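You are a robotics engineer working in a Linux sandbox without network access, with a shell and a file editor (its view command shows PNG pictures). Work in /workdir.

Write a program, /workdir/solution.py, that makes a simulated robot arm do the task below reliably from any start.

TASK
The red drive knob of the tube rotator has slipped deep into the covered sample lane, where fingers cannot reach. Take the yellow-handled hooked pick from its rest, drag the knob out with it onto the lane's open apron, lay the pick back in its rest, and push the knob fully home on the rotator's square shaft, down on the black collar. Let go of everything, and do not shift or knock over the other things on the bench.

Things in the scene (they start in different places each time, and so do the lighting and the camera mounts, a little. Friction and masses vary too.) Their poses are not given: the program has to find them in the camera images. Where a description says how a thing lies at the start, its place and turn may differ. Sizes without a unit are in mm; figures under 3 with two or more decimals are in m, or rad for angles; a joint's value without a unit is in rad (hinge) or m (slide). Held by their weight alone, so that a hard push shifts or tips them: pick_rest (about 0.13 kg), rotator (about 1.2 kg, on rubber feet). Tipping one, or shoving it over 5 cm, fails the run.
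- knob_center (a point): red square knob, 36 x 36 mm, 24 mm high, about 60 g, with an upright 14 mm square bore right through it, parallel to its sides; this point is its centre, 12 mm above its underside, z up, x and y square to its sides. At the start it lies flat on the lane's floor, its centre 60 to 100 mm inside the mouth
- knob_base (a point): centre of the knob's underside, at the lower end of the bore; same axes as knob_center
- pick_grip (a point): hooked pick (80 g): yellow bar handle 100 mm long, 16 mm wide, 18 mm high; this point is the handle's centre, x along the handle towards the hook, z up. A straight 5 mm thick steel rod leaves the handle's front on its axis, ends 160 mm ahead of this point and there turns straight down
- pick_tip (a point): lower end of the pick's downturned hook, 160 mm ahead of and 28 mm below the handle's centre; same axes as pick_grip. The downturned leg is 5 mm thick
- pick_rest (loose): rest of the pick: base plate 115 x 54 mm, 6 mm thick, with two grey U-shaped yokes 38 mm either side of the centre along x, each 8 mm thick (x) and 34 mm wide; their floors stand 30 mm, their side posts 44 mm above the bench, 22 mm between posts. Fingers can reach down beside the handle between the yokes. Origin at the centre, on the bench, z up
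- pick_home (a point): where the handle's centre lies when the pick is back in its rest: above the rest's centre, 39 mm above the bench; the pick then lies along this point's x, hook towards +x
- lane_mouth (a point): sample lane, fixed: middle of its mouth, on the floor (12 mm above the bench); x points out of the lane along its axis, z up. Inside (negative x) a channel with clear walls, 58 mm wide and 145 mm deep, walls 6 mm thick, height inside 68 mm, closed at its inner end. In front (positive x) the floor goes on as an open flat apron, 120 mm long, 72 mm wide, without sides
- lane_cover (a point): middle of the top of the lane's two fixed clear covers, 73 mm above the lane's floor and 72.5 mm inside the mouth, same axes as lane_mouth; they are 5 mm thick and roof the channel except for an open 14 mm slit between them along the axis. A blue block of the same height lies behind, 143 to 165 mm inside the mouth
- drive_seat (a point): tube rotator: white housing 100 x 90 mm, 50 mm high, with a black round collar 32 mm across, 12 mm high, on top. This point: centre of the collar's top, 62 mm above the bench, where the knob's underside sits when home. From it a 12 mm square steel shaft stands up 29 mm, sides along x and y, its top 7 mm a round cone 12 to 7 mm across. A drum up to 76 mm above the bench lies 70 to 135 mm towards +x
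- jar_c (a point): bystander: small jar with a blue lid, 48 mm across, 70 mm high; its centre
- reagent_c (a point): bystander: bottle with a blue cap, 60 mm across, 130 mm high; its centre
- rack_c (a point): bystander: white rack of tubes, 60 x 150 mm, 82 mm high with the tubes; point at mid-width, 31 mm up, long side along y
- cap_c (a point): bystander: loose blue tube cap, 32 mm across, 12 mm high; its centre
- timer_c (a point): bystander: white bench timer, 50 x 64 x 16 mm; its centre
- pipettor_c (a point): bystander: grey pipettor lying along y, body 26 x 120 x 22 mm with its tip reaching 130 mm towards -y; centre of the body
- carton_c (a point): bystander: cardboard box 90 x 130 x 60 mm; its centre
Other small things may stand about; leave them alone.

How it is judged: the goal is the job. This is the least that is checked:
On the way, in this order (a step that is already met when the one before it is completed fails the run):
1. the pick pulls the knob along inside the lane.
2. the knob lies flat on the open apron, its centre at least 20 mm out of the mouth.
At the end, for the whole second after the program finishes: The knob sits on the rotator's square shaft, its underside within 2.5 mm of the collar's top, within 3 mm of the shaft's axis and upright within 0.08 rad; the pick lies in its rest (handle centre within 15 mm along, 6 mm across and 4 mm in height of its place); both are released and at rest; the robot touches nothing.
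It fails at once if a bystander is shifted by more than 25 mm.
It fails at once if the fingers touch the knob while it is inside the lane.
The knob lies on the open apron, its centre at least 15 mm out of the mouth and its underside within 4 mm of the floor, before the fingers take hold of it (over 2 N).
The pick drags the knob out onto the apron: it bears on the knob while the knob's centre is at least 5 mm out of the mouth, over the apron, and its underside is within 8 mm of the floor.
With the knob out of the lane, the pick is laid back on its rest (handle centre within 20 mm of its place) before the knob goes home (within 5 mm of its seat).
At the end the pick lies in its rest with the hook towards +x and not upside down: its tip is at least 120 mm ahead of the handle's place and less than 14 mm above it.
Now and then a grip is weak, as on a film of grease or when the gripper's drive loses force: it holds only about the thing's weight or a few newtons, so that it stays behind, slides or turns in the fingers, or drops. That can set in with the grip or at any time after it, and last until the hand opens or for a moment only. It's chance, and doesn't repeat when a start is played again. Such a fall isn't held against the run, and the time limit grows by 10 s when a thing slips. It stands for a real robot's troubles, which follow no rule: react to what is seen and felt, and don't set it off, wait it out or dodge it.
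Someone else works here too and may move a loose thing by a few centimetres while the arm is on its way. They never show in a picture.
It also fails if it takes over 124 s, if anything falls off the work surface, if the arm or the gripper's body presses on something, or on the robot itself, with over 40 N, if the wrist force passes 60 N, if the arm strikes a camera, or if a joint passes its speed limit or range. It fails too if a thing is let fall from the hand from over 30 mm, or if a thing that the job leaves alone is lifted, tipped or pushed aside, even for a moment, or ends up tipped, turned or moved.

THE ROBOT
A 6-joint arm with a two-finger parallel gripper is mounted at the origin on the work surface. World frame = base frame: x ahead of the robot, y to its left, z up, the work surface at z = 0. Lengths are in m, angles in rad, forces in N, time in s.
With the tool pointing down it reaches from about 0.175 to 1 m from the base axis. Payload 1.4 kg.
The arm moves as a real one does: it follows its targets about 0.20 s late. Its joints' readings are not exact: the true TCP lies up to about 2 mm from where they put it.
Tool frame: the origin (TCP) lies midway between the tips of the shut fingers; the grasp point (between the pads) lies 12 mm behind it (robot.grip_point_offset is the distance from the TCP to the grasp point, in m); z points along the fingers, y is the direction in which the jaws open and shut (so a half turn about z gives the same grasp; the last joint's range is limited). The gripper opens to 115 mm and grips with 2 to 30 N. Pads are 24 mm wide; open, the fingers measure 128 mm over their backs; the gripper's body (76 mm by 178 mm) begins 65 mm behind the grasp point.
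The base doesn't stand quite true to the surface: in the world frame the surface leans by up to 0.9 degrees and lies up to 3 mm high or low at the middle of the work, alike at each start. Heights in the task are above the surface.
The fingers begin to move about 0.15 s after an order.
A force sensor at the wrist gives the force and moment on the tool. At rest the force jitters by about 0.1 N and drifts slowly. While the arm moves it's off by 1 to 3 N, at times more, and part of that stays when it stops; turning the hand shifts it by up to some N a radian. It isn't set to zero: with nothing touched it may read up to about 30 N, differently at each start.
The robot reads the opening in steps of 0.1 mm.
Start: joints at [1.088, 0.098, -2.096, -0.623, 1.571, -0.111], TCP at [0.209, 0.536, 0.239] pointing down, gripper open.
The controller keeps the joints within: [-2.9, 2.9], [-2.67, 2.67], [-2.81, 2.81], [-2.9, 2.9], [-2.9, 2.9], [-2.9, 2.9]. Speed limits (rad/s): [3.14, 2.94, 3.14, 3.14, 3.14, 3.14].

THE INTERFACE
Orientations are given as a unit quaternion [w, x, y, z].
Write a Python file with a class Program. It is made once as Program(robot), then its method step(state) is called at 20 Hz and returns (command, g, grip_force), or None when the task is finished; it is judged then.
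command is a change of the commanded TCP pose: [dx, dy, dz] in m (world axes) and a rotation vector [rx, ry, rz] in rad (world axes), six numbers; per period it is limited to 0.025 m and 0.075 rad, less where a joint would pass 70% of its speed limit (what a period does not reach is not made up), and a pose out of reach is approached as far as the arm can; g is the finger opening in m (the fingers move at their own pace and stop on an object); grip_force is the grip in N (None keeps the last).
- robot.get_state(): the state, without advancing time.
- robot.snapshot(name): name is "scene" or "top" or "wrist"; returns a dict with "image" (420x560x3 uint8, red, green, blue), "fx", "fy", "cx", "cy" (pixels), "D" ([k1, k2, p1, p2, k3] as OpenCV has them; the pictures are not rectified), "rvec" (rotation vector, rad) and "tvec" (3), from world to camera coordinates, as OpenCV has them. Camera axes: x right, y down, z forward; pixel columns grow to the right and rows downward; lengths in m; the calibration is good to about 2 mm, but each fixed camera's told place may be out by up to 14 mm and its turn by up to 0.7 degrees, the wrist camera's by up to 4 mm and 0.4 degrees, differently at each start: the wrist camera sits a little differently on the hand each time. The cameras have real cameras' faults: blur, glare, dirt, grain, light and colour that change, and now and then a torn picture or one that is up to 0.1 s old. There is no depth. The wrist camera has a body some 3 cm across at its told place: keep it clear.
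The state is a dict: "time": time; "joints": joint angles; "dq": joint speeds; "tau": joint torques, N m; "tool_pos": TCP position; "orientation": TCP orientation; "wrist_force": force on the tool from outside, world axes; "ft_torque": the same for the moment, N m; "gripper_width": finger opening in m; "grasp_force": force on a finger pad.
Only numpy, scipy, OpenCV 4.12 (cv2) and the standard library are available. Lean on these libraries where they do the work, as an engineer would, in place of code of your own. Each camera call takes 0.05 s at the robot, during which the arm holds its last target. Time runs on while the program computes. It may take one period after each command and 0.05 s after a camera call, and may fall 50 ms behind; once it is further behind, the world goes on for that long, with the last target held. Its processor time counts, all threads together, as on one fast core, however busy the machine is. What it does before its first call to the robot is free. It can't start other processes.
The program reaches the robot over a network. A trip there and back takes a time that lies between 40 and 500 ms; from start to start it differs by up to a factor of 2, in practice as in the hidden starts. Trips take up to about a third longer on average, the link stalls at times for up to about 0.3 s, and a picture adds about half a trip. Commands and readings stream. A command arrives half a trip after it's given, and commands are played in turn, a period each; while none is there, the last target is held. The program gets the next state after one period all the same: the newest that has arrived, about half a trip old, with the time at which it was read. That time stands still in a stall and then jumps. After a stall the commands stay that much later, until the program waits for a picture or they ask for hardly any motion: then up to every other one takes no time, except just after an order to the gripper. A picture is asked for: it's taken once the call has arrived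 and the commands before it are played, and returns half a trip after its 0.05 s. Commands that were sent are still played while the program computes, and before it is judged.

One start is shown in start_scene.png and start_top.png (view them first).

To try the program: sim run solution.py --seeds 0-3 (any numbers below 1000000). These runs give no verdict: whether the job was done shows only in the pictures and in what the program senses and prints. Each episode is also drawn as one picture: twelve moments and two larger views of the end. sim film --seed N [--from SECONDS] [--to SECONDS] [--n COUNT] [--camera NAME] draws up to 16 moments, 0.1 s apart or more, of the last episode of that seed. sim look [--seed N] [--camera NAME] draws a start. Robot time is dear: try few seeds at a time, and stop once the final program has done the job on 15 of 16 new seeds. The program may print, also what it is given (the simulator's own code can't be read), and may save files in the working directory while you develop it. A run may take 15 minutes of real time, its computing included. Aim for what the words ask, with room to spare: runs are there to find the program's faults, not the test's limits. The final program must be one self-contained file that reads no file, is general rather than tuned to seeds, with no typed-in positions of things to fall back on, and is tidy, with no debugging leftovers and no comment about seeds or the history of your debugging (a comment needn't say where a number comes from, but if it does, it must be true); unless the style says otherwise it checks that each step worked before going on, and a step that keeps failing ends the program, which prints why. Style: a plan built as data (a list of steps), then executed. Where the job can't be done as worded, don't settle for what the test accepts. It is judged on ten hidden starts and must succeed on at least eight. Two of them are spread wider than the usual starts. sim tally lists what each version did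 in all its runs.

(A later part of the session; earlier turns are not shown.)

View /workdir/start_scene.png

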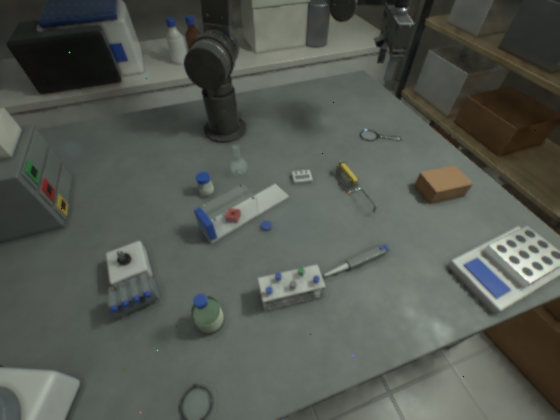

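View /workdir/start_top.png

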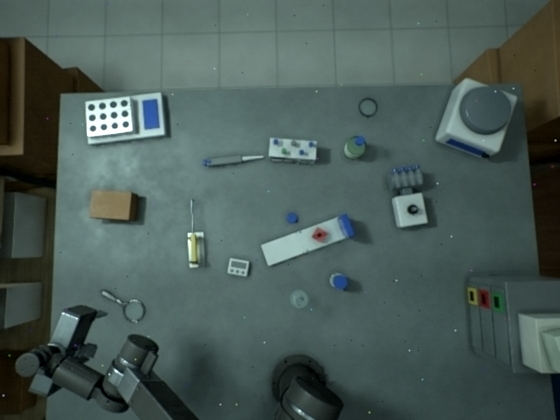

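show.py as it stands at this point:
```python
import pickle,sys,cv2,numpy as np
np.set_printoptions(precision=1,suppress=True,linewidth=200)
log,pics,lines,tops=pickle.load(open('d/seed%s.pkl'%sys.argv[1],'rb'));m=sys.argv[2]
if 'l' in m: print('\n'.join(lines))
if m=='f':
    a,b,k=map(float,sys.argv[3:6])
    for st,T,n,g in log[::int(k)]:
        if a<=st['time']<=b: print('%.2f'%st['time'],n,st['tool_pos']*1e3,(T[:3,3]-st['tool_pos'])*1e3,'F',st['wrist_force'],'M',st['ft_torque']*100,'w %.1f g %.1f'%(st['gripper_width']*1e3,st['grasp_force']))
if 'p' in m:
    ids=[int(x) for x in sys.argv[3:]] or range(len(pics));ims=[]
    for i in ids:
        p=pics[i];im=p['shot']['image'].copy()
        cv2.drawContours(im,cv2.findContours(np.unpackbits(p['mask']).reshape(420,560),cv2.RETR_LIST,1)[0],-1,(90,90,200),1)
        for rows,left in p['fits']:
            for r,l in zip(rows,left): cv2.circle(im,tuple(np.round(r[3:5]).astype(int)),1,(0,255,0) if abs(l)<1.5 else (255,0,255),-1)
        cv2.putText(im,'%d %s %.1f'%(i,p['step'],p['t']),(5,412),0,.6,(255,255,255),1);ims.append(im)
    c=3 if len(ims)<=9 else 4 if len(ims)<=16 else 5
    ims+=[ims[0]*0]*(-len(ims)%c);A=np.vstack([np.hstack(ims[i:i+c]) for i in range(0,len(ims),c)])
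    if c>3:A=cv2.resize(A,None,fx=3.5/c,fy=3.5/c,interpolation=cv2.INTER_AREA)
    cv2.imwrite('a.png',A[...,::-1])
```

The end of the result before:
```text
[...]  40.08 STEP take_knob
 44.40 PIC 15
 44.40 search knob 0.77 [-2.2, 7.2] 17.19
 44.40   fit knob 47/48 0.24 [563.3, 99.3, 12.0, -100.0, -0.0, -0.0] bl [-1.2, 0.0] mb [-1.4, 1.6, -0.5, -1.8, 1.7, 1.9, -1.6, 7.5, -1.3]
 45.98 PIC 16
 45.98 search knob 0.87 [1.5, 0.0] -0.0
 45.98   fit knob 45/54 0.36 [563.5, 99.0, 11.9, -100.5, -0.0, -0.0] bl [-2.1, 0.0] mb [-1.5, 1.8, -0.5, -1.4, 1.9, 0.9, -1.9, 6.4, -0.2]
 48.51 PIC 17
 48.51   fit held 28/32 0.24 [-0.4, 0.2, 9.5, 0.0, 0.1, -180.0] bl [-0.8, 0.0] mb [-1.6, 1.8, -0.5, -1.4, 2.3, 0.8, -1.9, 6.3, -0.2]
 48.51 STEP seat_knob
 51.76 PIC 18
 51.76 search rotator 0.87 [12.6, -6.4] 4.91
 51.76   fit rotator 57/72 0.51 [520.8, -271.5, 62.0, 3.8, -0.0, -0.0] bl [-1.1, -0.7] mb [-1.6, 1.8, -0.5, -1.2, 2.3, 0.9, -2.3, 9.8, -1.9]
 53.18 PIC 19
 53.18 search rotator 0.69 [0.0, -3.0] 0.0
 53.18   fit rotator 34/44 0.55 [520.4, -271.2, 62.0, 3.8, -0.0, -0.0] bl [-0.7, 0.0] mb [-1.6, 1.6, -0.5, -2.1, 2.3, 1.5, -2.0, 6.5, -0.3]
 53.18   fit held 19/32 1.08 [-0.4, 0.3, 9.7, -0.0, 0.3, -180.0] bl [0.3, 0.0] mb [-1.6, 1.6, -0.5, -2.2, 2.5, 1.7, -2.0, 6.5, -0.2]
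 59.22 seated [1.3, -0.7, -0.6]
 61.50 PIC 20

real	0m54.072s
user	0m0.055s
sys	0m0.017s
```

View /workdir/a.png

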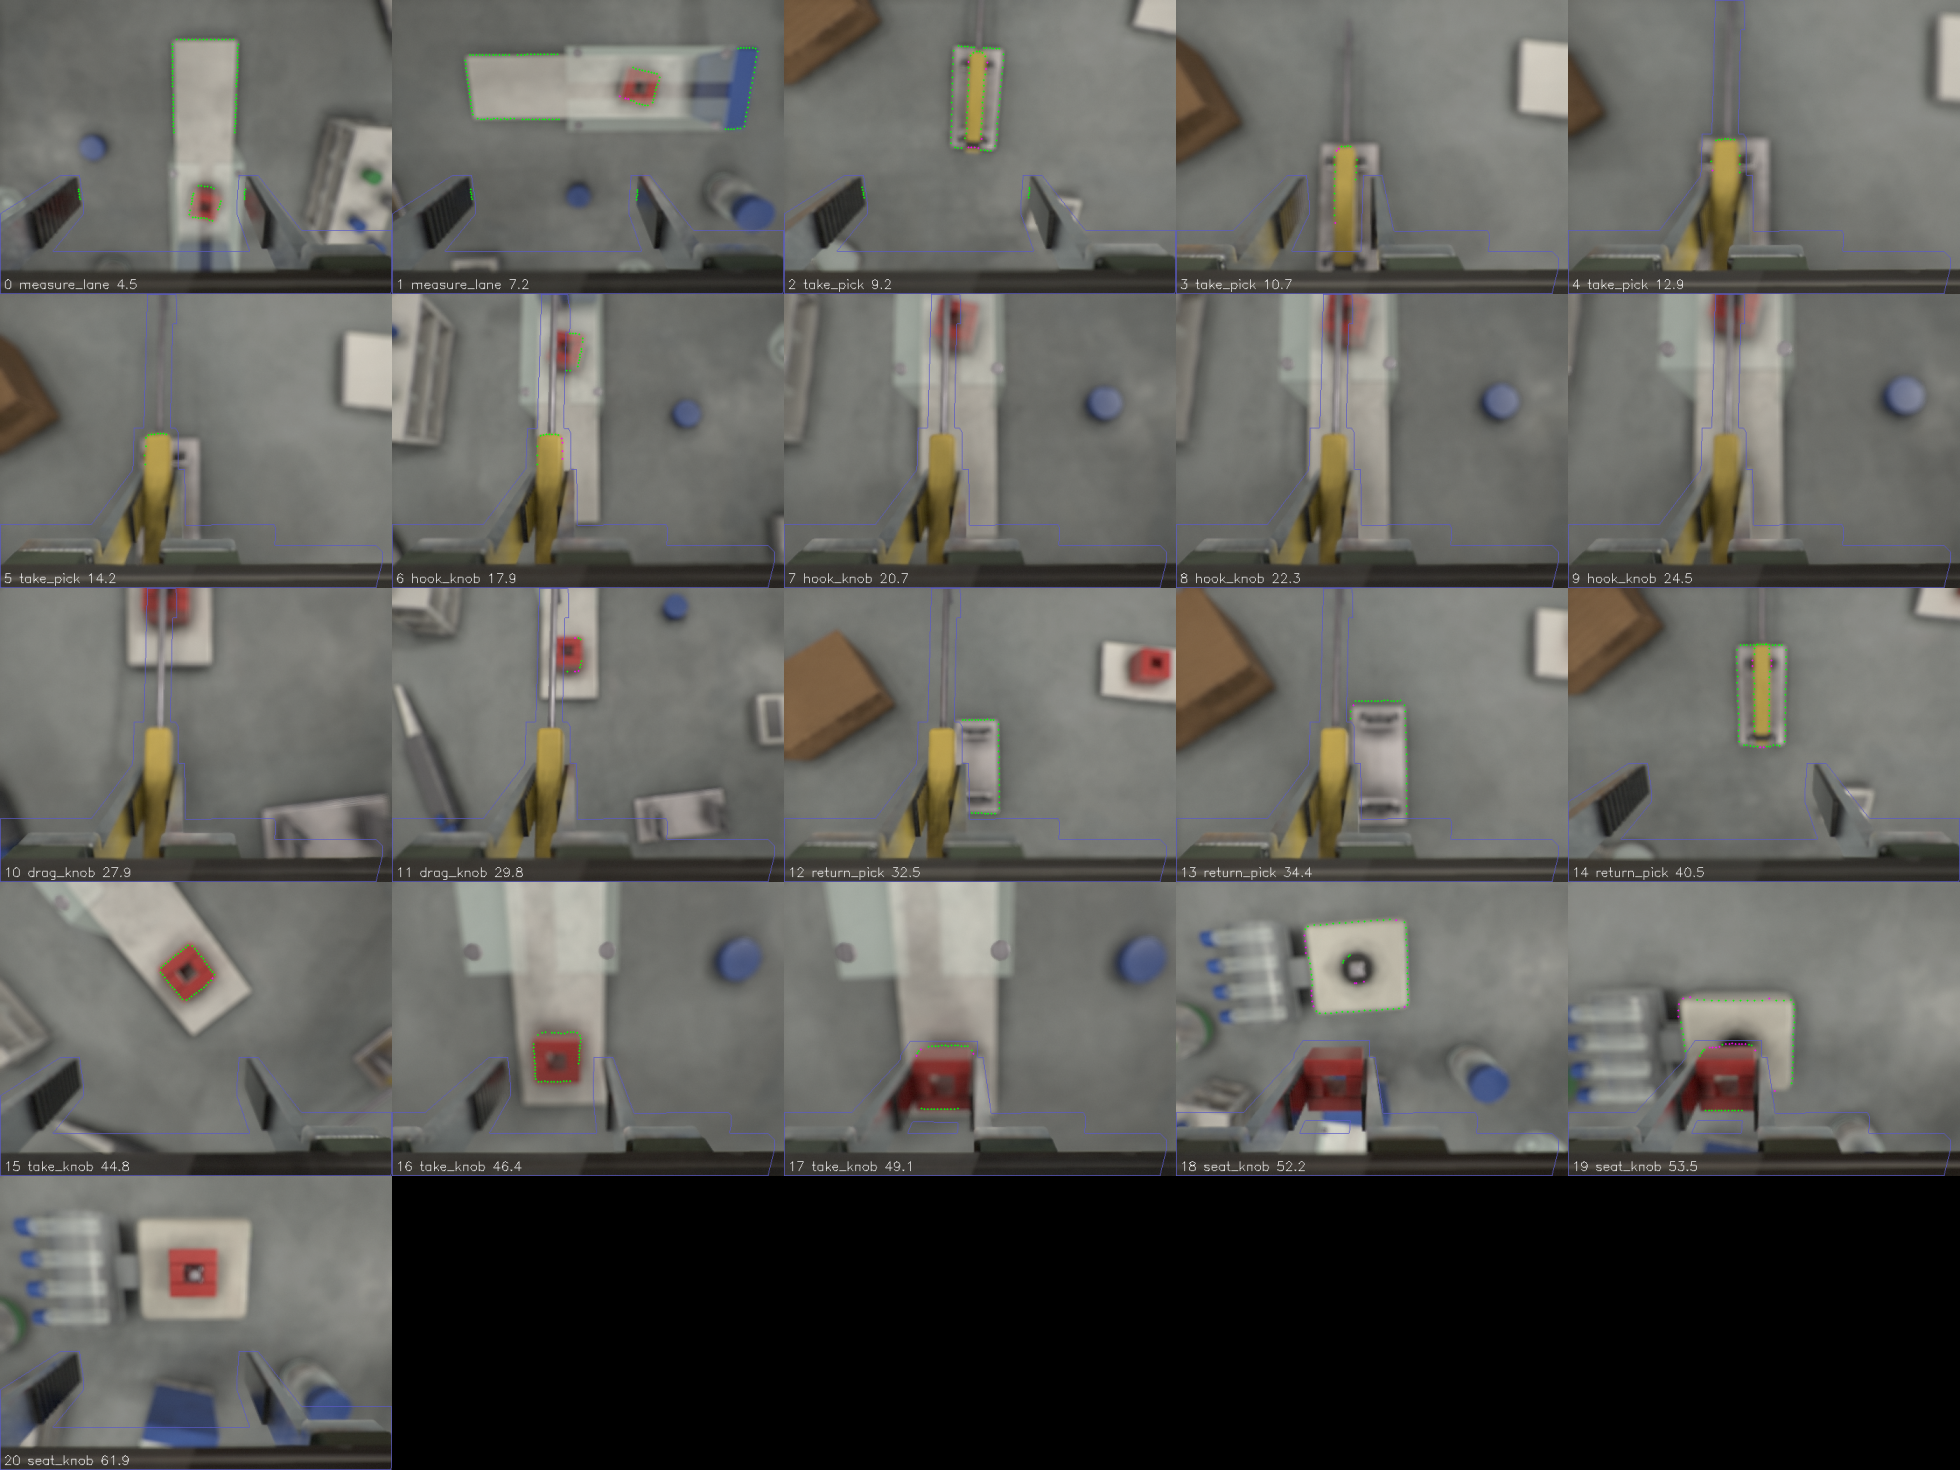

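```bash
cd /workdir; python3 show.py 4 f 10.5 15 3; python3 show.py 4 f 18 28 6; python3 show.py 4 f 35 39 2;python3 show.py 4 f 53.8 60 2
cat > crop.py <<'E'
import pickle,sys,cv2,numpy as np
x0,x1,y0,y1,z,c=map(float,sys.argv[1:7]);x0,x1,y0,y1,c=map(int,(x0,x1,y0,y1,c));ims=[]
for a in sys.argv[7:]:
    s,i=a.split(':');P=pickle.load(open('d/seed%s.pkl'%s,'rb'))[1]
    for k in i.split(','):
        if int(k)>=len(P):continue
        p=P[int(k)];im=p['shot']['image'][y0:y1,x0:x1];im=cv2.resize(cv2.convertScaleAbs(im,alpha=125/im.mean()),None,fx=z,fy=z,interpolation=cv2.INTER_CUBIC)
        for rows,left in p['fits']:
            for r,l in zip(rows,left): cv2.circle(im,tuple(np.round((r[3:5]-(x0,y0)+.5)*z-.5).astype(int)),1,(0,255,0) if abs(l)<1.5 else (255,0,255),-1)
        cv2.putText(im,s+':'+k,(3,15),0,.5,(255,255,255),1);ims.append(im)
ims+=[ims[0]*0]*(-len(ims)%c);cv2.imwrite('a.png',np.vstack([np.hstack(ims[i:i+c]) for i in range(0,len(ims),c)])[...,::-1])
E
python3 crop.py 150 340 0 400 2 5 4:2,3,4,5,6,11,12,13,16,18
```

View /workdir/a.png

```text
10.72 take_pick [473.3 324.6  64.3] [-0.7 -0.  -7.8] F [-7.4  0.5 -2.7] M [ 4.2 44.9 -4.5] w 45.0 g 0.0
10.89 take_pick [473.3 324.5  64.2] [ -0.4  -0.7 -23.6] F [-7.4  0.7 -2.3] M [ 6.1 46.2 -4.9] w 45.0 g 0.0
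11.04 take_pick [473.3 324.4  63.1] [ -0.1  -1.3 -36.6] F [-7.2  0.9 -2.1] M [ 3.3 45.5 -4.6] w 45.0 g 0.0
11.21 take_pick [473.5 324.3  58.3] [ -0.3  -1.3 -34.9] F [-7.5  0.3 -1.9] M [ 2.8 44.7 -5.3] w 45.0 g 0.0
11.34 take_pick [473.8 323.7  47. ] [ -0.5  -0.8 -23.7] F [-8.3  0.6 -2.8] M [ 2.9 44.1 -3.9] w 45.0 g 0.0
11.50 take_pick [473.1 322.3  29.8] [ 0.1  0.6 -6.4] F [-5.6  0.6 -3.7] M [ 2.9 46.6 -5.8] w 45.0 g 0.0
11.66 take_pick [473.  321.8  22.7] [0.2 1.2 0.6] F [-6.5  0.9 -2.9] M [ 3.3 45.5 -4.7] w 45.0 g 0.0
11.79 take_pick [473.7 322.3  23.5] [-0.5  0.7 -0.1] F [-6.6  0.5 -2.3] M [ 4.3 44.  -4.3] w 38.6 g 0.0
11.96 take_pick [474.  322.4  23.8] [-0.7  0.6 -0.4] F [-6.8  0.5 -2.5] M [ 4.6 45.3 -3.4] w 15.8 g 30.0
12.12 take_pick [474.  322.4  23.8] [-0.7  0.6 -0.4] F [-6.9  0.5 -2.7] M [ 2.1 48.1 -3.7] w 15.8 g 30.0
12.24 take_pick [474.  322.4  23.7] [-0.8  0.5 -0.4] F [-7.2  0.6 -1.3] M [ 2.  45.2 -5.4] w 15.8 g 30.0
12.41 take_pick [474.2 322.5  23.8] [-0.9  0.5 -0.4] F [-7.6  0.2  0.4] M [-2.3 42.  -6.9] w 15.8 g 30.0
12.94 take_pick [474.3 322.5  23.7] [-0.  -0.   3.3] F [-7.9  0.   1.9] M [-6.3 35.1 -8.7] w 15.8 g 30.0
13.10 take_pick [474.3 322.5  23.7] [-0.1 -0.1 17.5] F [-8.   0.1  2.1] M [-8.9 36.3 -9.8] w 15.8 g 30.0
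13.23 take_pick [474.3 322.6  23.7] [-0.1 -0.2 31.6] F [-7.8  0.2  2.1] M [-6.7 33.5 -7.6] w 15.8 g 30.0
13.38 take_pick [473.4 322.   25.2] [ 0.8  0.3 33.6] F [-7.6  1.5 -3.8] M [ 3.8 51.8 -4.5] w 15.8 g 30.0
13.55 take_pick [473.3 322.   39.1] [ 0.8  0.4 19.6] F [-6.8  0.2 -3.2] M [ 2.8 50.1 -5. ] w 15.8 g 30.0
13.69 take_pick [474.3 322.6  53.4] [-0.2 -0.3  5.3] F [-7.3  1.5 -2.5] M [ 4.4 48.4 -4.1] w 15.8 g 30.0
14.22 hook_knob [473.6 322.   57.4] [0.1 0.1 5.4] F [-6.7  0.5 -3.2] M [ 3.7 49.7 -3.8] w 15.8 g 30.0
14.37 hook_knob [473.5 322.   57.4] [ 0.1 -0.  30. ] F [-6.8  0.5 -3.1] M [ 5.2 48.9 -3.9] w 15.8 g 30.0
14.51 hook_knob [473.6 322.   57.6] [-0.  -0.2 62.5] F [-6.7  0.3 -2.9] M [ 4.5 49.2 -4.5] w 15.8 g 30.0
14.66 hook_knob [473.  321.6  61.2] [ 0.5  0.  83.4] F [-6.5  0.5 -3.5] M [ 4.5 50.8 -4. ] w 15.8 g 30.0
14.83 hook_knob [473.  321.5  85.2] [ 0.6 -0.2 64.7] F [-6.9 -0.3 -3.7] M [ 2.8 52.7 -4. ] w 15.8 g 30.0
14.98 hook_knob [473.9 321.9 117.1] [ 1.8 -5.9 32.8] F [-7.9  1.7 -2.9] M [ 3.  50.7 -5.3] w 15.8 g 30.0
18.19 hook_knob [563.1  95.8 123.6] [-0.1  0.  -4. ] F [-5.5  0.7 -3.1] M [21.6 11.7 -0.8] w 15.8 g 30.0
18.47 hook_knob [563.2  95.9 123.7] [  0.2  -0.1 -15.8] F [-5.4  0.6 -3.2] M [23.1 11.8 -0.4] w 15.8 g 30.0
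18.79 hook_knob [564.4  96.  117.2] [ -0.6  -0.3 -20.8] F [-6.1  0.4 -3.3] M [23.4 14.2 -0.1] w 15.8 g 30.0
19.05 hook_knob [563.9  95.8 106.2] [  0.3  -0.1 -21.4] F [-5.7  0.6 -3.3] M [23.1 12.7 -0.4] w 15.8 g 30.0
19.38 hook_knob [564.4  95.7  93.5] [  0.2  -0.2 -20.2] F [-5.8  0.6 -2.7] M [21.7 11.7 -1. ] w 15.8 g 30.0
19.69 hook_knob [564.8  95.6  81.6] [ -0.1  -0.1 -12.2] F [-5.6  0.1 -3. ] M [22.3 11.9 -0.1] w 15.8 g 30.0
20.00 hook_knob [564.8  95.4  70.7] [-0.1  0.1 -1.3] F [-5.2  0.5 -3.2] M [22.9 12.4 -1.8] w 15.8 g 30.0
20.29 hook_knob [565.2  95.4  70. ] [-0.5  0.1 -0.7] F [-5.6  0.6 -3.2] M [23.4 13.6  0.7] w 15.8 g 30.0
20.96 hook_knob [565.1  95.4  69.8] [-0.3  0.1 -6.9] F [-5.7  0.7 -3. ] M [22.4 12.6 -0.7] w 15.8 g 30.0
21.24 hook_knob [565.3  95.5  67.4] [-0.5  0.1 -6.1] F [-6.   0.7 -2.6] M [21.  13.5 -0.2] w 15.8 g 30.0
21.55 hook_knob [564.7  95.3  61.1] [0.2 0.2 0.3] F [-5.8  1.  -3.1] M [24.1 12.8 -0.8] w 15.8 g 30.0
21.87 hook_knob [564.9  95.4  61.2] [-0.   0.2  0.2] F [-5.6  1.1 -2.9] M [24.1 13.3 -0.4] w 15.8 g 30.0
22.52 hook_knob [564.8  95.4  61.1] [ 0.   0.1 -5.9] F [-5.5  1.  -2.8] M [23.5 12.7 -1.3] w 15.8 g 30.0
22.84 hook_knob [565.1  95.5  60. ] [ -0.2   0.  -10.7] F [-5.6  0.9 -2.9] M [23.2 13.3 -0.3] w 15.8 g 30.0
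23.18 hook_knob [564.7  95.6  52.9] [ 0.2  0.  -9.6] F [-5.6  0.7 -3.1] M [22.2 13.3 -1. ] w 15.8 g 30.0
23.48 hook_knob [564.6  95.7  47.3] [ 0.2 -0.1 -5. ] F [-5.7  0.4 -2.9] M [22.  12.4 -0.4] w 15.8 g 30.0
23.74 hook_knob [564.3  95.7  42.5] [ 0.6 -0.  -0.2] F [-6.   0.4 -3. ] M [21.9 13.9 -0.2] w 15.8 g 30.0
24.07 hook_knob [564.9  95.8  42.5] [-0.  -0.2 -0.2] F [-5.9  0.6 -2.9] M [23.7 12.9  0. ] w 15.8 g 30.0
24.73 drag_knob [564.9  95.8  42.4] [0.8 4.7 0.5] F [-5.8  0.6 -3. ] M [23.  13.5  0.3] w 15.8 g 30.0
25.01 drag_knob [565.2  96.8  42.7] [ 2.6 17.2  1.5] F [-6.1 -0.  -2.9] M [23.1 15.3  0.3] w 15.8 g 30.0
25.35 drag_knob [566.3 104.7  43.2] [ 4.9 29.7  2.8] F [-5.2  0.1 -3.6] M [16.  14.5 -0.9] w 15.8 g 30.0
25.63 drag_knob [568.9 119.6  44.6] [ 6.5 39.7  3.6] F [-6.1  0.4 -4.3] M [17.5 13.1 -1.7] w 15.8 g 30.0
25.94 drag_knob [572.5 141.5  46.5] [ 7.1 43.8  4. ] F [-5.3 -0.4 -3.3] M [17.5 14.4  0.6] w 15.8 g 30.0
26.24 drag_knob [576.6 166.1  48.7] [ 7.  42.9  4. ] F [-6.   0.7 -3.1] M [15.4 13.9  1.3] w 15.8 g 30.0
26.56 drag_knob [580.9 192.9  51. ] [ 5.6 34.5  3.2] F [-5.6 -0.  -3.9] M [14.5 13.8 -0.8] w 15.8 g 30.0
26.83 drag_knob [584.3 213.4  52.9] [ 4.  24.7  2.4] F [-5.2  0.4 -2.9] M [14.1 13.6  0.2] w 15.8 g 30.0
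27.15 drag_knob [587.1 230.8  54.4] [1.6 9.4 1. ] F [-6.1  1.5 -3.2] M [15.  13.1  0.9] w 15.8 g 30.0
27.45 drag_knob [588.4 238.9  55.2] [0.2 1.3 0.3] F [-5.6  0.3 -3.1] M [14.  13.7  0.7] w 15.8 g 30.0
35.02 return_pick [454.  346.5  66.4] [ 25.4 -24.5 -22. ] F [-7.   0.7 -2.9] M [ 3.8 50.8 -4.2] w 15.8 g 30.0
35.11 return_pick [459.1 341.3  61.3] [ 20.7 -19.6 -17.2] F [-7.2  0.6 -2.8] M [ 4.3 50.4 -4.9] w 15.8 g 30.0
35.23 return_pick [466.7 333.5  53.7] [ 13.1 -11.9  -9.6] F [-6.2  0.1 -3.2] M [ 3.  51.2 -4.5] w 15.8 g 30.0
35.30 return_pick [471.2 329.1  49.4] [ 8.6 -7.4 -5.3] F [-6.7 -0.1 -4.2] M [ 4.1 50.1 -4.7] w 15.8 g 30.0
35.37 return_pick [474.4 325.9  46.4] [ 5.4 -4.2 -2.3] F [-7.8  0.3 -3.9] M [ 1.9 50.1 -4.8] w 15.8 g 30.0
35.49 return_pick [477.9 322.5  43.4] [ 1.9 -0.8  0.7] F [-7.3  0.9 -3.2] M [ 2.4 50.6 -4.5] w 15.8 g 30.0
35.61 return_pick [479.  321.8  43.3] [ 0.8 -0.2  0.8] F [-6.9  0.5 -3.4] M [ 3.3 51.1 -5.2] w 15.8 g 30.0
35.71 return_pick [479.3 321.9  43.6] [ 0.5 -0.2  0.5] F [-7.5  0.6 -3.3] M [ 2.7 52.  -4.9] w 15.8 g 30.0
35.81 return_pick [479.4 321.9  43.6] [ 0.3 -0.3  0.5] F [-7.2  0.6 -3.4] M [ 5.1 51.6 -4.2] w 15.8 g 30.0
35.91 return_pick [479.5 321.8  43.4] [ 0.3 -0.1 -0.8] F [-7.1  0.5 -3.2] M [ 4.4 51.5 -4.3] w 15.8 g 30.0
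36.02 return_pick [479.5 321.6  43.1] [ 0.3  0.  -2. ] F [-7.1  0.6 -3.1] M [ 4.3 48.8 -4.2] w 15.8 g 30.0
36.10 return_pick [479.5 321.6  43. ] [ 0.3  0.1 -3.4] F [-7.3  1.  -3.2] M [ 3.7 51.  -4. ] w 15.8 g 30.0
36.23 return_pick [479.5 321.5  42.9] [ 0.3  0.2 -4.8] F [-6.9  1.1 -3.3] M [ 4.4 50.5 -5.2] w 15.8 g 30.0
36.32 return_pick [479.6 321.6  42.5] [ 0.2  0.1 -5.8] F [-7.  1. -3.] M [ 4.4 48.8 -4. ] w 15.8 g 30.0
36.41 return_pick [479.6 321.6  41.4] [ 0.2  0.1 -6.2] F [-7.1  0.7 -2.9] M [ 4.5 50.1 -4.7] w 15.8 g 30.0
36.52 return_pick [479.5 321.5  39.4] [ 0.3  0.2 -5.7] F [-7.6  0.6 -3.3] M [ 3.7 50.1 -3.8] w 15.8 g 30.0
36.62 return_pick [479.5 321.5  37.8] [ 0.4  0.3 -5.6] F [-6.9  0.6 -2.8] M [ 2.5 50.2 -4.6] w 15.8 g 30.0
36.73 return_pick [479.5 321.5  36.3] [ 0.3  0.2 -5.6] F [-6.7  0.2 -3.4] M [ 4.6 50.4 -4.3] w 15.8 g 30.0
36.82 return_pick [479.5 321.5  35.1] [ 0.3  0.2 -5.9] F [-7.4  0.7 -2.9] M [ 3.8 51.4 -4.5] w 15.8 g 30.0
36.92 return_pick [479.5 321.5  33.7] [ 0.3  0.2 -5.9] F [-6.9  0.9 -3.2] M [ 3.8 49.4 -3.7] w 15.8 g 30.0
37.01 return_pick [479.5 321.5  32.4] [ 0.3  0.2 -6.1] F [-6.7  0.3 -3.6] M [ 4.  48.7 -3.9] w 15.8 g 30.0
37.11 return_pick [479.6 321.5  30.9] [ 0.3  0.3 -6.1] F [-6.8  0.3 -4. ] M [ 3.8 49.3 -4.9] w 15.8 g 30.0
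37.20 return_pick [479.6 321.5  29.5] [ 0.3  0.3 -5.5] F [-6.8  0.6 -3.8] M [ 3.  49.7 -5.1] w 15.8 g 30.0
37.27 return_pick [479.6 321.5  28.6] [ 0.3  0.2 -4.5] F [-7.6  0.6 -3.3] M [ 4.1 51.7 -5.1] w 15.8 g 30.0
37.27 return_pick [479.6 321.5  28.6] [ 0.3  0.2 -4.5] F [-7.6  0.6 -3.3] M [ 4.1 51.7 -5.1] w 15.8 g 30.0
37.49 return_pick [479.6 321.5  25.3] [ 0.3  0.2 -1.2] F [-6.7  0.2 -2.9] M [ 4.9 50.1 -4.2] w 15.8 g 30.0
37.62 return_pick [479.5 321.5  23.9] [0.3 0.3 0.2] F [-7.   0.7 -2.9] M [ 4.1 46.1 -4.4] w 15.8 g 30.0
37.70 return_pick [479.7 321.6  23.8] [0.2 0.2 0.3] F [-7.2  0.6 -2.3] M [ 2.6 44.3 -5.5] w 15.8 g 30.0
37.81 return_pick [479.9 321.7  23.8] [-0.1  0.1  0.3] F [-7.7  0.3 -0.6] M [-0.9 36.8 -6.6] w 15.8 g 30.0
37.91 return_pick [480.1 321.8  23.8] [-0.2  0.   0.3] F [-8.2 -0.   0.5] M [-4.2 29.  -6.7] w 15.8 g 30.1
38.02 return_pick [480.1 321.8  23.8] [-0.3 -0.   0.3] F [-8.3 -0.1  1.8] M [-5.7 26.2 -6.9] w 15.8 g 30.1
38.10 return_pick [480.  321.8  23.6] [-0.2  0.   0.5] F [-6.8  0.1 -1.6] M [ 3.9 41.3 -3.7] w 17.0 g 0.0
38.22 return_pick [479.7 321.6  22.8] [0.1 0.2 1.3] F [-7.1 -0.  -2.4] M [ 2.3 44.7 -3.8] w 31.7 g 0.0
38.32 return_pick [479.6 321.5  22.7] [0.2 0.2 2.1] F [-7.   0.2 -2.4] M [ 2.3 45.2 -4.1] w 43.1 g 0.0
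38.41 return_pick [479.6 321.5  22.7] [0.2 0.2 6.9] F [-7.  -0.  -2.3] M [ 1.6 44.6 -5.4] w 44.7 g 0.0
38.49 return_pick [479.6 321.5  22.7] [ 0.2  0.2 15.6] F [-7.   0.1 -2.3] M [ 2.5 44.5 -5.3] w 45.0 g 0.0
38.62 return_pick [479.6 321.5  22.7] [ 0.2  0.1 26.4] F [-6.9  0.1 -2.4] M [ 1.7 44.2 -4.9] w 45.0 g 0.0
38.73 return_pick [479.3 321.4  22.5] [ 0.4  0.2 37.4] F [-7.   0.2 -3. ] M [ 3.8 44.4 -5. ] w 45.0 g 0.0
38.80 return_pick [479.  321.1  24. ] [ 0.8  0.3 44.6] F [-7.9  0.2 -3.4] M [ 2.9 46.2 -5.2] w 45.0 g 0.0
38.92 return_pick [478.9 321.1  32.4] [ 0.8  0.3 41. ] F [-7.9 -0.5 -3.1] M [ 4.1 44.9 -4.2] w 45.0 g 0.0
53.81 seat_knob [ 520.9 -273.6  100.4] [-0.5  1.8 -3.2] F [-5.9  0.9 -3. ] M [-3.1 15.6  5.3] w 35.9 g 30.0
53.91 seat_knob [ 520.9 -273.7  100.3] [-0.5  1.8 -3.4] F [-5.8  0.8 -2.7] M [-2.1 16.   4. ] w 35.9 g 30.0
54.01 seat_knob [ 521.  -274.1   99.4] [-0.6  2.3 -3.4] F [-5.5  0.5 -2.7] M [-3.4 15.2  4.8] w 35.9 g 30.0
54.11 seat_knob [ 520.4 -273.7   97.5] [-0.   1.9 -2.3] F [-6.3 -0.1 -2.9] M [-3.  16.5  4.8] w 35.9 g 30.0
54.17 seat_knob [ 520.  -273.3   96.7] [ 0.4  1.5 -2.3] F [-6.1  0.6 -3.1] M [-2.3 17.4  4.5] w 35.9 g 30.0
54.31 seat_knob [ 520.1 -272.9   96.3] [ 0.3  1.1 -2.7] F [-5.6  0.7 -3. ] M [-2.3 17.   4.5] w 35.9 g 30.0
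54.42 seat_knob [ 520.2 -272.8   96. ] [ 0.2  0.9 -3.1] F [-5.6  0.5 -2.7] M [-2.6 16.2  5.7] w 35.9 g 30.0
54.47 seat_knob [ 520.3 -272.7   95.6] [ 0.2  0.9 -3.5] F [-5.8  0.6 -2.7] M [-2.5 16.3  5. ] w 35.9 g 30.0
54.59 seat_knob [ 520.2 -272.5   94.5] [ 0.3  0.7 -3.2] F [-5.7  0.5 -3.1] M [-2.1 15.7  5.2] w 35.9 g 30.0
54.72 seat_knob [ 520.1 -272.5   93.4] [ 0.3  0.7 -2.9] F [-6.3  1.2 -2.7] M [-1.4 15.4  3.6] w 35.9 g 30.0
54.78 seat_knob [ 520.1 -272.5   92.9] [ 0.3  0.7 -3.2] F [-6.2  0.8 -2.8] M [-1.9 15.9  5.3] w 35.9 g 30.0
54.90 seat_knob [ 520.1 -272.4   92. ] [ 0.3  0.6 -3.1] F [-6.6  0.8 -2.8] M [-2.2 17.1  4.3] w 35.9 g 30.0
55.01 seat_knob [ 520.1 -272.4   91.1] [ 0.3  0.7 -3. ] F [-5.8  1.1 -2.7] M [-2.3 16.5  4.9] w 35.9 g 30.0
55.12 seat_knob [ 520.1 -272.4   90.3] [ 0.3  0.7 -2.9] F [-5.2  0.9 -3.1] M [-1.3 15.2  4.2] w 35.9 g 30.0
55.21 seat_knob [ 520.1 -272.4   89.6] [ 0.3  0.7 -3. ] F [-5.7  0.8 -3.1] M [-1.1 15.7  4.4] w 35.9 g 30.0
55.29 seat_knob [ 520.1 -272.4   88.9] [ 0.3  0.7 -3.1] F [-5.7  0.9 -2.8] M [-2.  15.5  4.3] w 35.9 g 30.0
55.41 seat_knob [ 520.1 -272.4   88. ] [ 0.3  0.6 -3. ] F [-5.9  0.9 -2.9] M [-3.6 15.8  4.9] w 35.9 g 30.0
55.52 seat_knob [ 520.1 -272.4   87.1] [ 0.3  0.6 -2.9] F [-6.   0.7 -2.8] M [-2.3 16.4  5.7] w 35.9 g 30.0
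55.62 seat_knob [ 520.1 -272.4   86.3] [ 0.3  0.6 -2.9] F [-5.9  0.8 -2.7] M [-2.6 15.9  4.6] w 35.9 g 30.0
55.68 seat_knob [ 520.1 -272.4   85.8] [ 0.3  0.7 -3.2] F [-6.   0.5 -2.9] M [-3.6 14.7  4.9] w 35.9 g 30.0
55.77 seat_knob [ 520.1 -272.4   85.1] [ 0.3  0.6 -3.3] F [-5.7  0.6 -2.8] M [-3.4 15.1  5.4] w 35.9 g 30.0
55.92 seat_knob [ 520.1 -272.4   84. ] [ 0.3  0.7 -2.9] F [-5.8  0.8 -2.4] M [-2.3 15.7  4.6] w 35.9 g 30.0
55.99 seat_knob [ 520.1 -272.4   83.4] [ 0.3  0.6 -3.2] F [-5.7  0.9 -2.9] M [-2.7 16.3  4.7] w 35.9 g 30.0
56.08 seat_knob [ 520.1 -272.4   82.7] [ 0.3  0.6 -3.2] F [-5.7  0.7 -3. ] M [-2.3 14.5  5.4] w 35.9 g 30.0
56.21 seat_knob [ 520.1 -272.4   81.7] [ 0.3  0.7 -3.1] F [-5.4  0.7 -3. ] M [-3.5 15.7  4.5] w 35.9 g 30.0
56.30 seat_knob [ 520.1 -272.4   81. ] [ 0.3  0.7 -3.1] F [-5.9  0.7 -3.1] M [-3.  14.9  4.5] w 35.9 g 30.0
56.30 seat_knob [ 520.1 -272.4   81. ] [ 0.3  0.7 -3.9] F [-5.9  0.7 -3.1] M [-3.  14.9  4.5] w 35.9 g 30.0
56.48 seat_knob [ 520.1 -272.4   79.5] [ 0.3  0.7 -3.3] F [-5.6  0.6 -3.1] M [-2.4 15.6  5.3] w 35.9 g 30.0
56.59 seat_knob [ 520.1 -272.4   78.7] [ 0.3  0.6 -3.2] F [-5.8  0.3 -2.9] M [-3.1 15.4  4. ] w 35.9 g 30.0
56.72 seat_knob [ 520.1 -272.3   78.2] [ 0.3  0.6 -3.6] F [-5.6  0.3 -3.2] M [-2.8 15.8  5.4] w 35.9 g 30.0
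56.81 seat_knob [ 520.2 -272.4   78. ] [ 0.2  0.7 -4.1] F [-5.6  0.2 -2.8] M [-3.2 15.6  5.4] w 35.9 g 30.0
56.92 seat_knob [ 520.2 -272.4   77.3] [ 0.2  0.7 -4.2] F [-5.8  0.5 -3. ] M [-2.9 15.8  5.7] w 35.9 g 30.0
57.01 seat_knob [ 520.1 -272.4   76.5] [ 0.3  0.7 -4.2] F [-5.7  0.4 -2.9] M [-2.6 14.6  4.2] w 35.9 g 30.0
57.12 seat_knob [ 520.1 -272.3   75.6] [ 0.3  0.7 -4.1] F [-6.   0.6 -2.7] M [-2.  14.8  4.4] w 35.9 g 30.0
57.20 seat_knob [ 520.1 -272.3   74.9] [ 0.3  0.7 -4.2] F [-5.9  0.7 -2.4] M [-2.1 16.   4.6] w 35.9 g 30.0
57.31 seat_knob [ 520.1 -272.4   74.1] [ 0.3  0.7 -4.2] F [-6.   0.3 -2.6] M [-2.6 17.5  4.9] w 35.9 g 30.0
57.42 seat_knob [ 520.1 -272.4   73.3] [ 0.3  0.7 -4.1] F [-5.6  0.4 -3.3] M [-2.9 16.4  5.6] w 35.9 g 30.0
57.49 seat_knob [ 520.1 -272.4   72.7] [ 0.3  0.7 -4.3] F [-5.6  0.6 -2.8] M [-3.1 16.   5.3] w 35.9 g 30.0
57.59 seat_knob [ 520.1 -272.3   71.9] [ 0.3  0.6 -4.3] F [-6.   0.9 -3.1] M [-2.4 14.9  4.7] w 35.9 g 30.0
57.72 seat_knob [ 520.1 -272.3   70.9] [ 0.3  0.6 -4.1] F [-5.8  0.9 -2.8] M [-3.4 15.5  5.5] w 35.9 g 30.0
57.80 seat_knob [ 520.1 -272.3   70.2] [ 0.3  0.6 -4.3] F [-5.3  0.7 -2.8] M [-2.2 15.5  4.2] w 35.9 g 30.0
57.90 seat_knob [ 520.1 -272.3   69.5] [ 0.3  0.6 -4.3] F [-5.6  0.4 -2.8] M [-2.4 14.8  5. ] w 35.9 g 30.0
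57.98 seat_knob [ 520.1 -272.3   68.8] [ 0.3  0.6 -4.4] F [-5.5  0.5 -2.9] M [-2.5 16.   5.1] w 35.9 g 30.0
58.11 seat_knob [ 520.1 -272.3   67.8] [ 0.3  0.6 -4.2] F [-5.8  0.3 -3. ] M [-1.2 15.9  4.9] w 35.9 g 30.0
58.21 seat_knob [ 520.1 -272.3   67. ] [ 0.3  0.6 -4.2] F [-6.1  0.5 -2.7] M [-3.5 16.7  4.8] w 35.9 g 30.0
58.31 seat_knob [ 520.1 -272.3   66.2] [ 0.3  0.6 -4.2] F [-5.7  0.3 -2.8] M [-3.2 16.7  4.8] w 35.9 g 30.0
58.42 seat_knob [ 520.5 -272.6   65.9] [-0.1  0.9 -4.6] F [-6.7  0.9  2.5] M [ 3.7 36.5  4.8] w 35.9 g 30.0
58.48 seat_knob [ 520.8 -272.7   65.8] [-0.4  1.1 -4.6] F [-7.6  1.5  6.2] M [10.8 54.4  3. ] w 35.9 g 30.0
58.58 seat_knob [ 521.2 -272.9   65.8] [0. 0. 0.] F [-10.8   5.   14.4] M [ 74.6 132.7   4.1] w 35.9 g 30.0
58.66 seat_knob [ 521.4 -272.9   65.8] [-0.3  0.   0. ] F [-12.8   6.9  18.5] M [107.3 166.2   5.7] w 35.9 g 30.0
58.81 seat_knob [ 522.1 -273.    65.7] [-0.9  0.1  0.1] F [-20.2  12.   31.8] M [196.8 319.4   5.2] w 35.9 g 30.0
58.92 seat_knob [ 522.4 -273.2   65.7] [-1.2  0.3  0.1] F [-21.3  12.2  34.3] M [200.3 337.2   9.2] w 35.9 g 30.0
58.99 seat_knob [ 522.6 -273.3   65.6] [-1.4  0.4  0.2] F [-22.9  12.9  36.7] M [221.4 361.7  13.5] w 35.9 g 30.0
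59.07 seat_knob [ 522.5 -273.3   65.6] [-1.3  0.4  0.1] F [-16.1   9.   23.9] M [147.8 230.3  11.7] w 35.9 g 30.0
59.22 seat_knob [ 522.4 -273.2   65.7] [-1.2  0.2  0.1] F [-9.2  4.6 11. ] M [59.4 86.6  5.9] w 35.9 g 30.0
59.32 seat_knob [ 522.4 -273.2   65.7] [-1.2  0.2  0.1] F [-8.1  3.9  9.8] M [48.8 69.3  4. ] w 35.9 g 30.0
59.41 seat_knob [ 522.4 -273.2   65.7] [-1.2  0.2  0.1] F [-8.   3.7  9.4] M [45.3 63.4  4.8] w 35.9 g 30.0
59.49 seat_knob [ 522.4 -273.2   65.7] [-1.2  0.2  0.1] F [-7.9  3.7  9.3] M [43.4 63.9  5. ] w 35.9 g 30.0
59.62 seat_knob [ 522.2 -273.1   65.6] [-1.1  0.2  0.2] F [-4.6  0.2 -0.2] M [-8.8 13.7  4.4] w 36.5 g 0.0
59.68 seat_knob [ 521.4 -272.6   64.8] [-0.3 -0.3  1. ] F [-5.   0.9 -1.9] M [-2.2 16.6  4.9] w 43.5 g 0.0
59.77 seat_knob [ 521.3 -272.8   64.8] [-0.1 -0.1  1. ] F [-5.5  0.9 -2.1] M [-2.3 16.8  4.8] w 57.0 g 0.0
59.92 seat_knob [ 521.  -273.2   64.8] [0.1 0.3 3.5] F [-5.5  0.5 -2. ] M [-3.  17.   3.7] w 64.5 g 0.0
```

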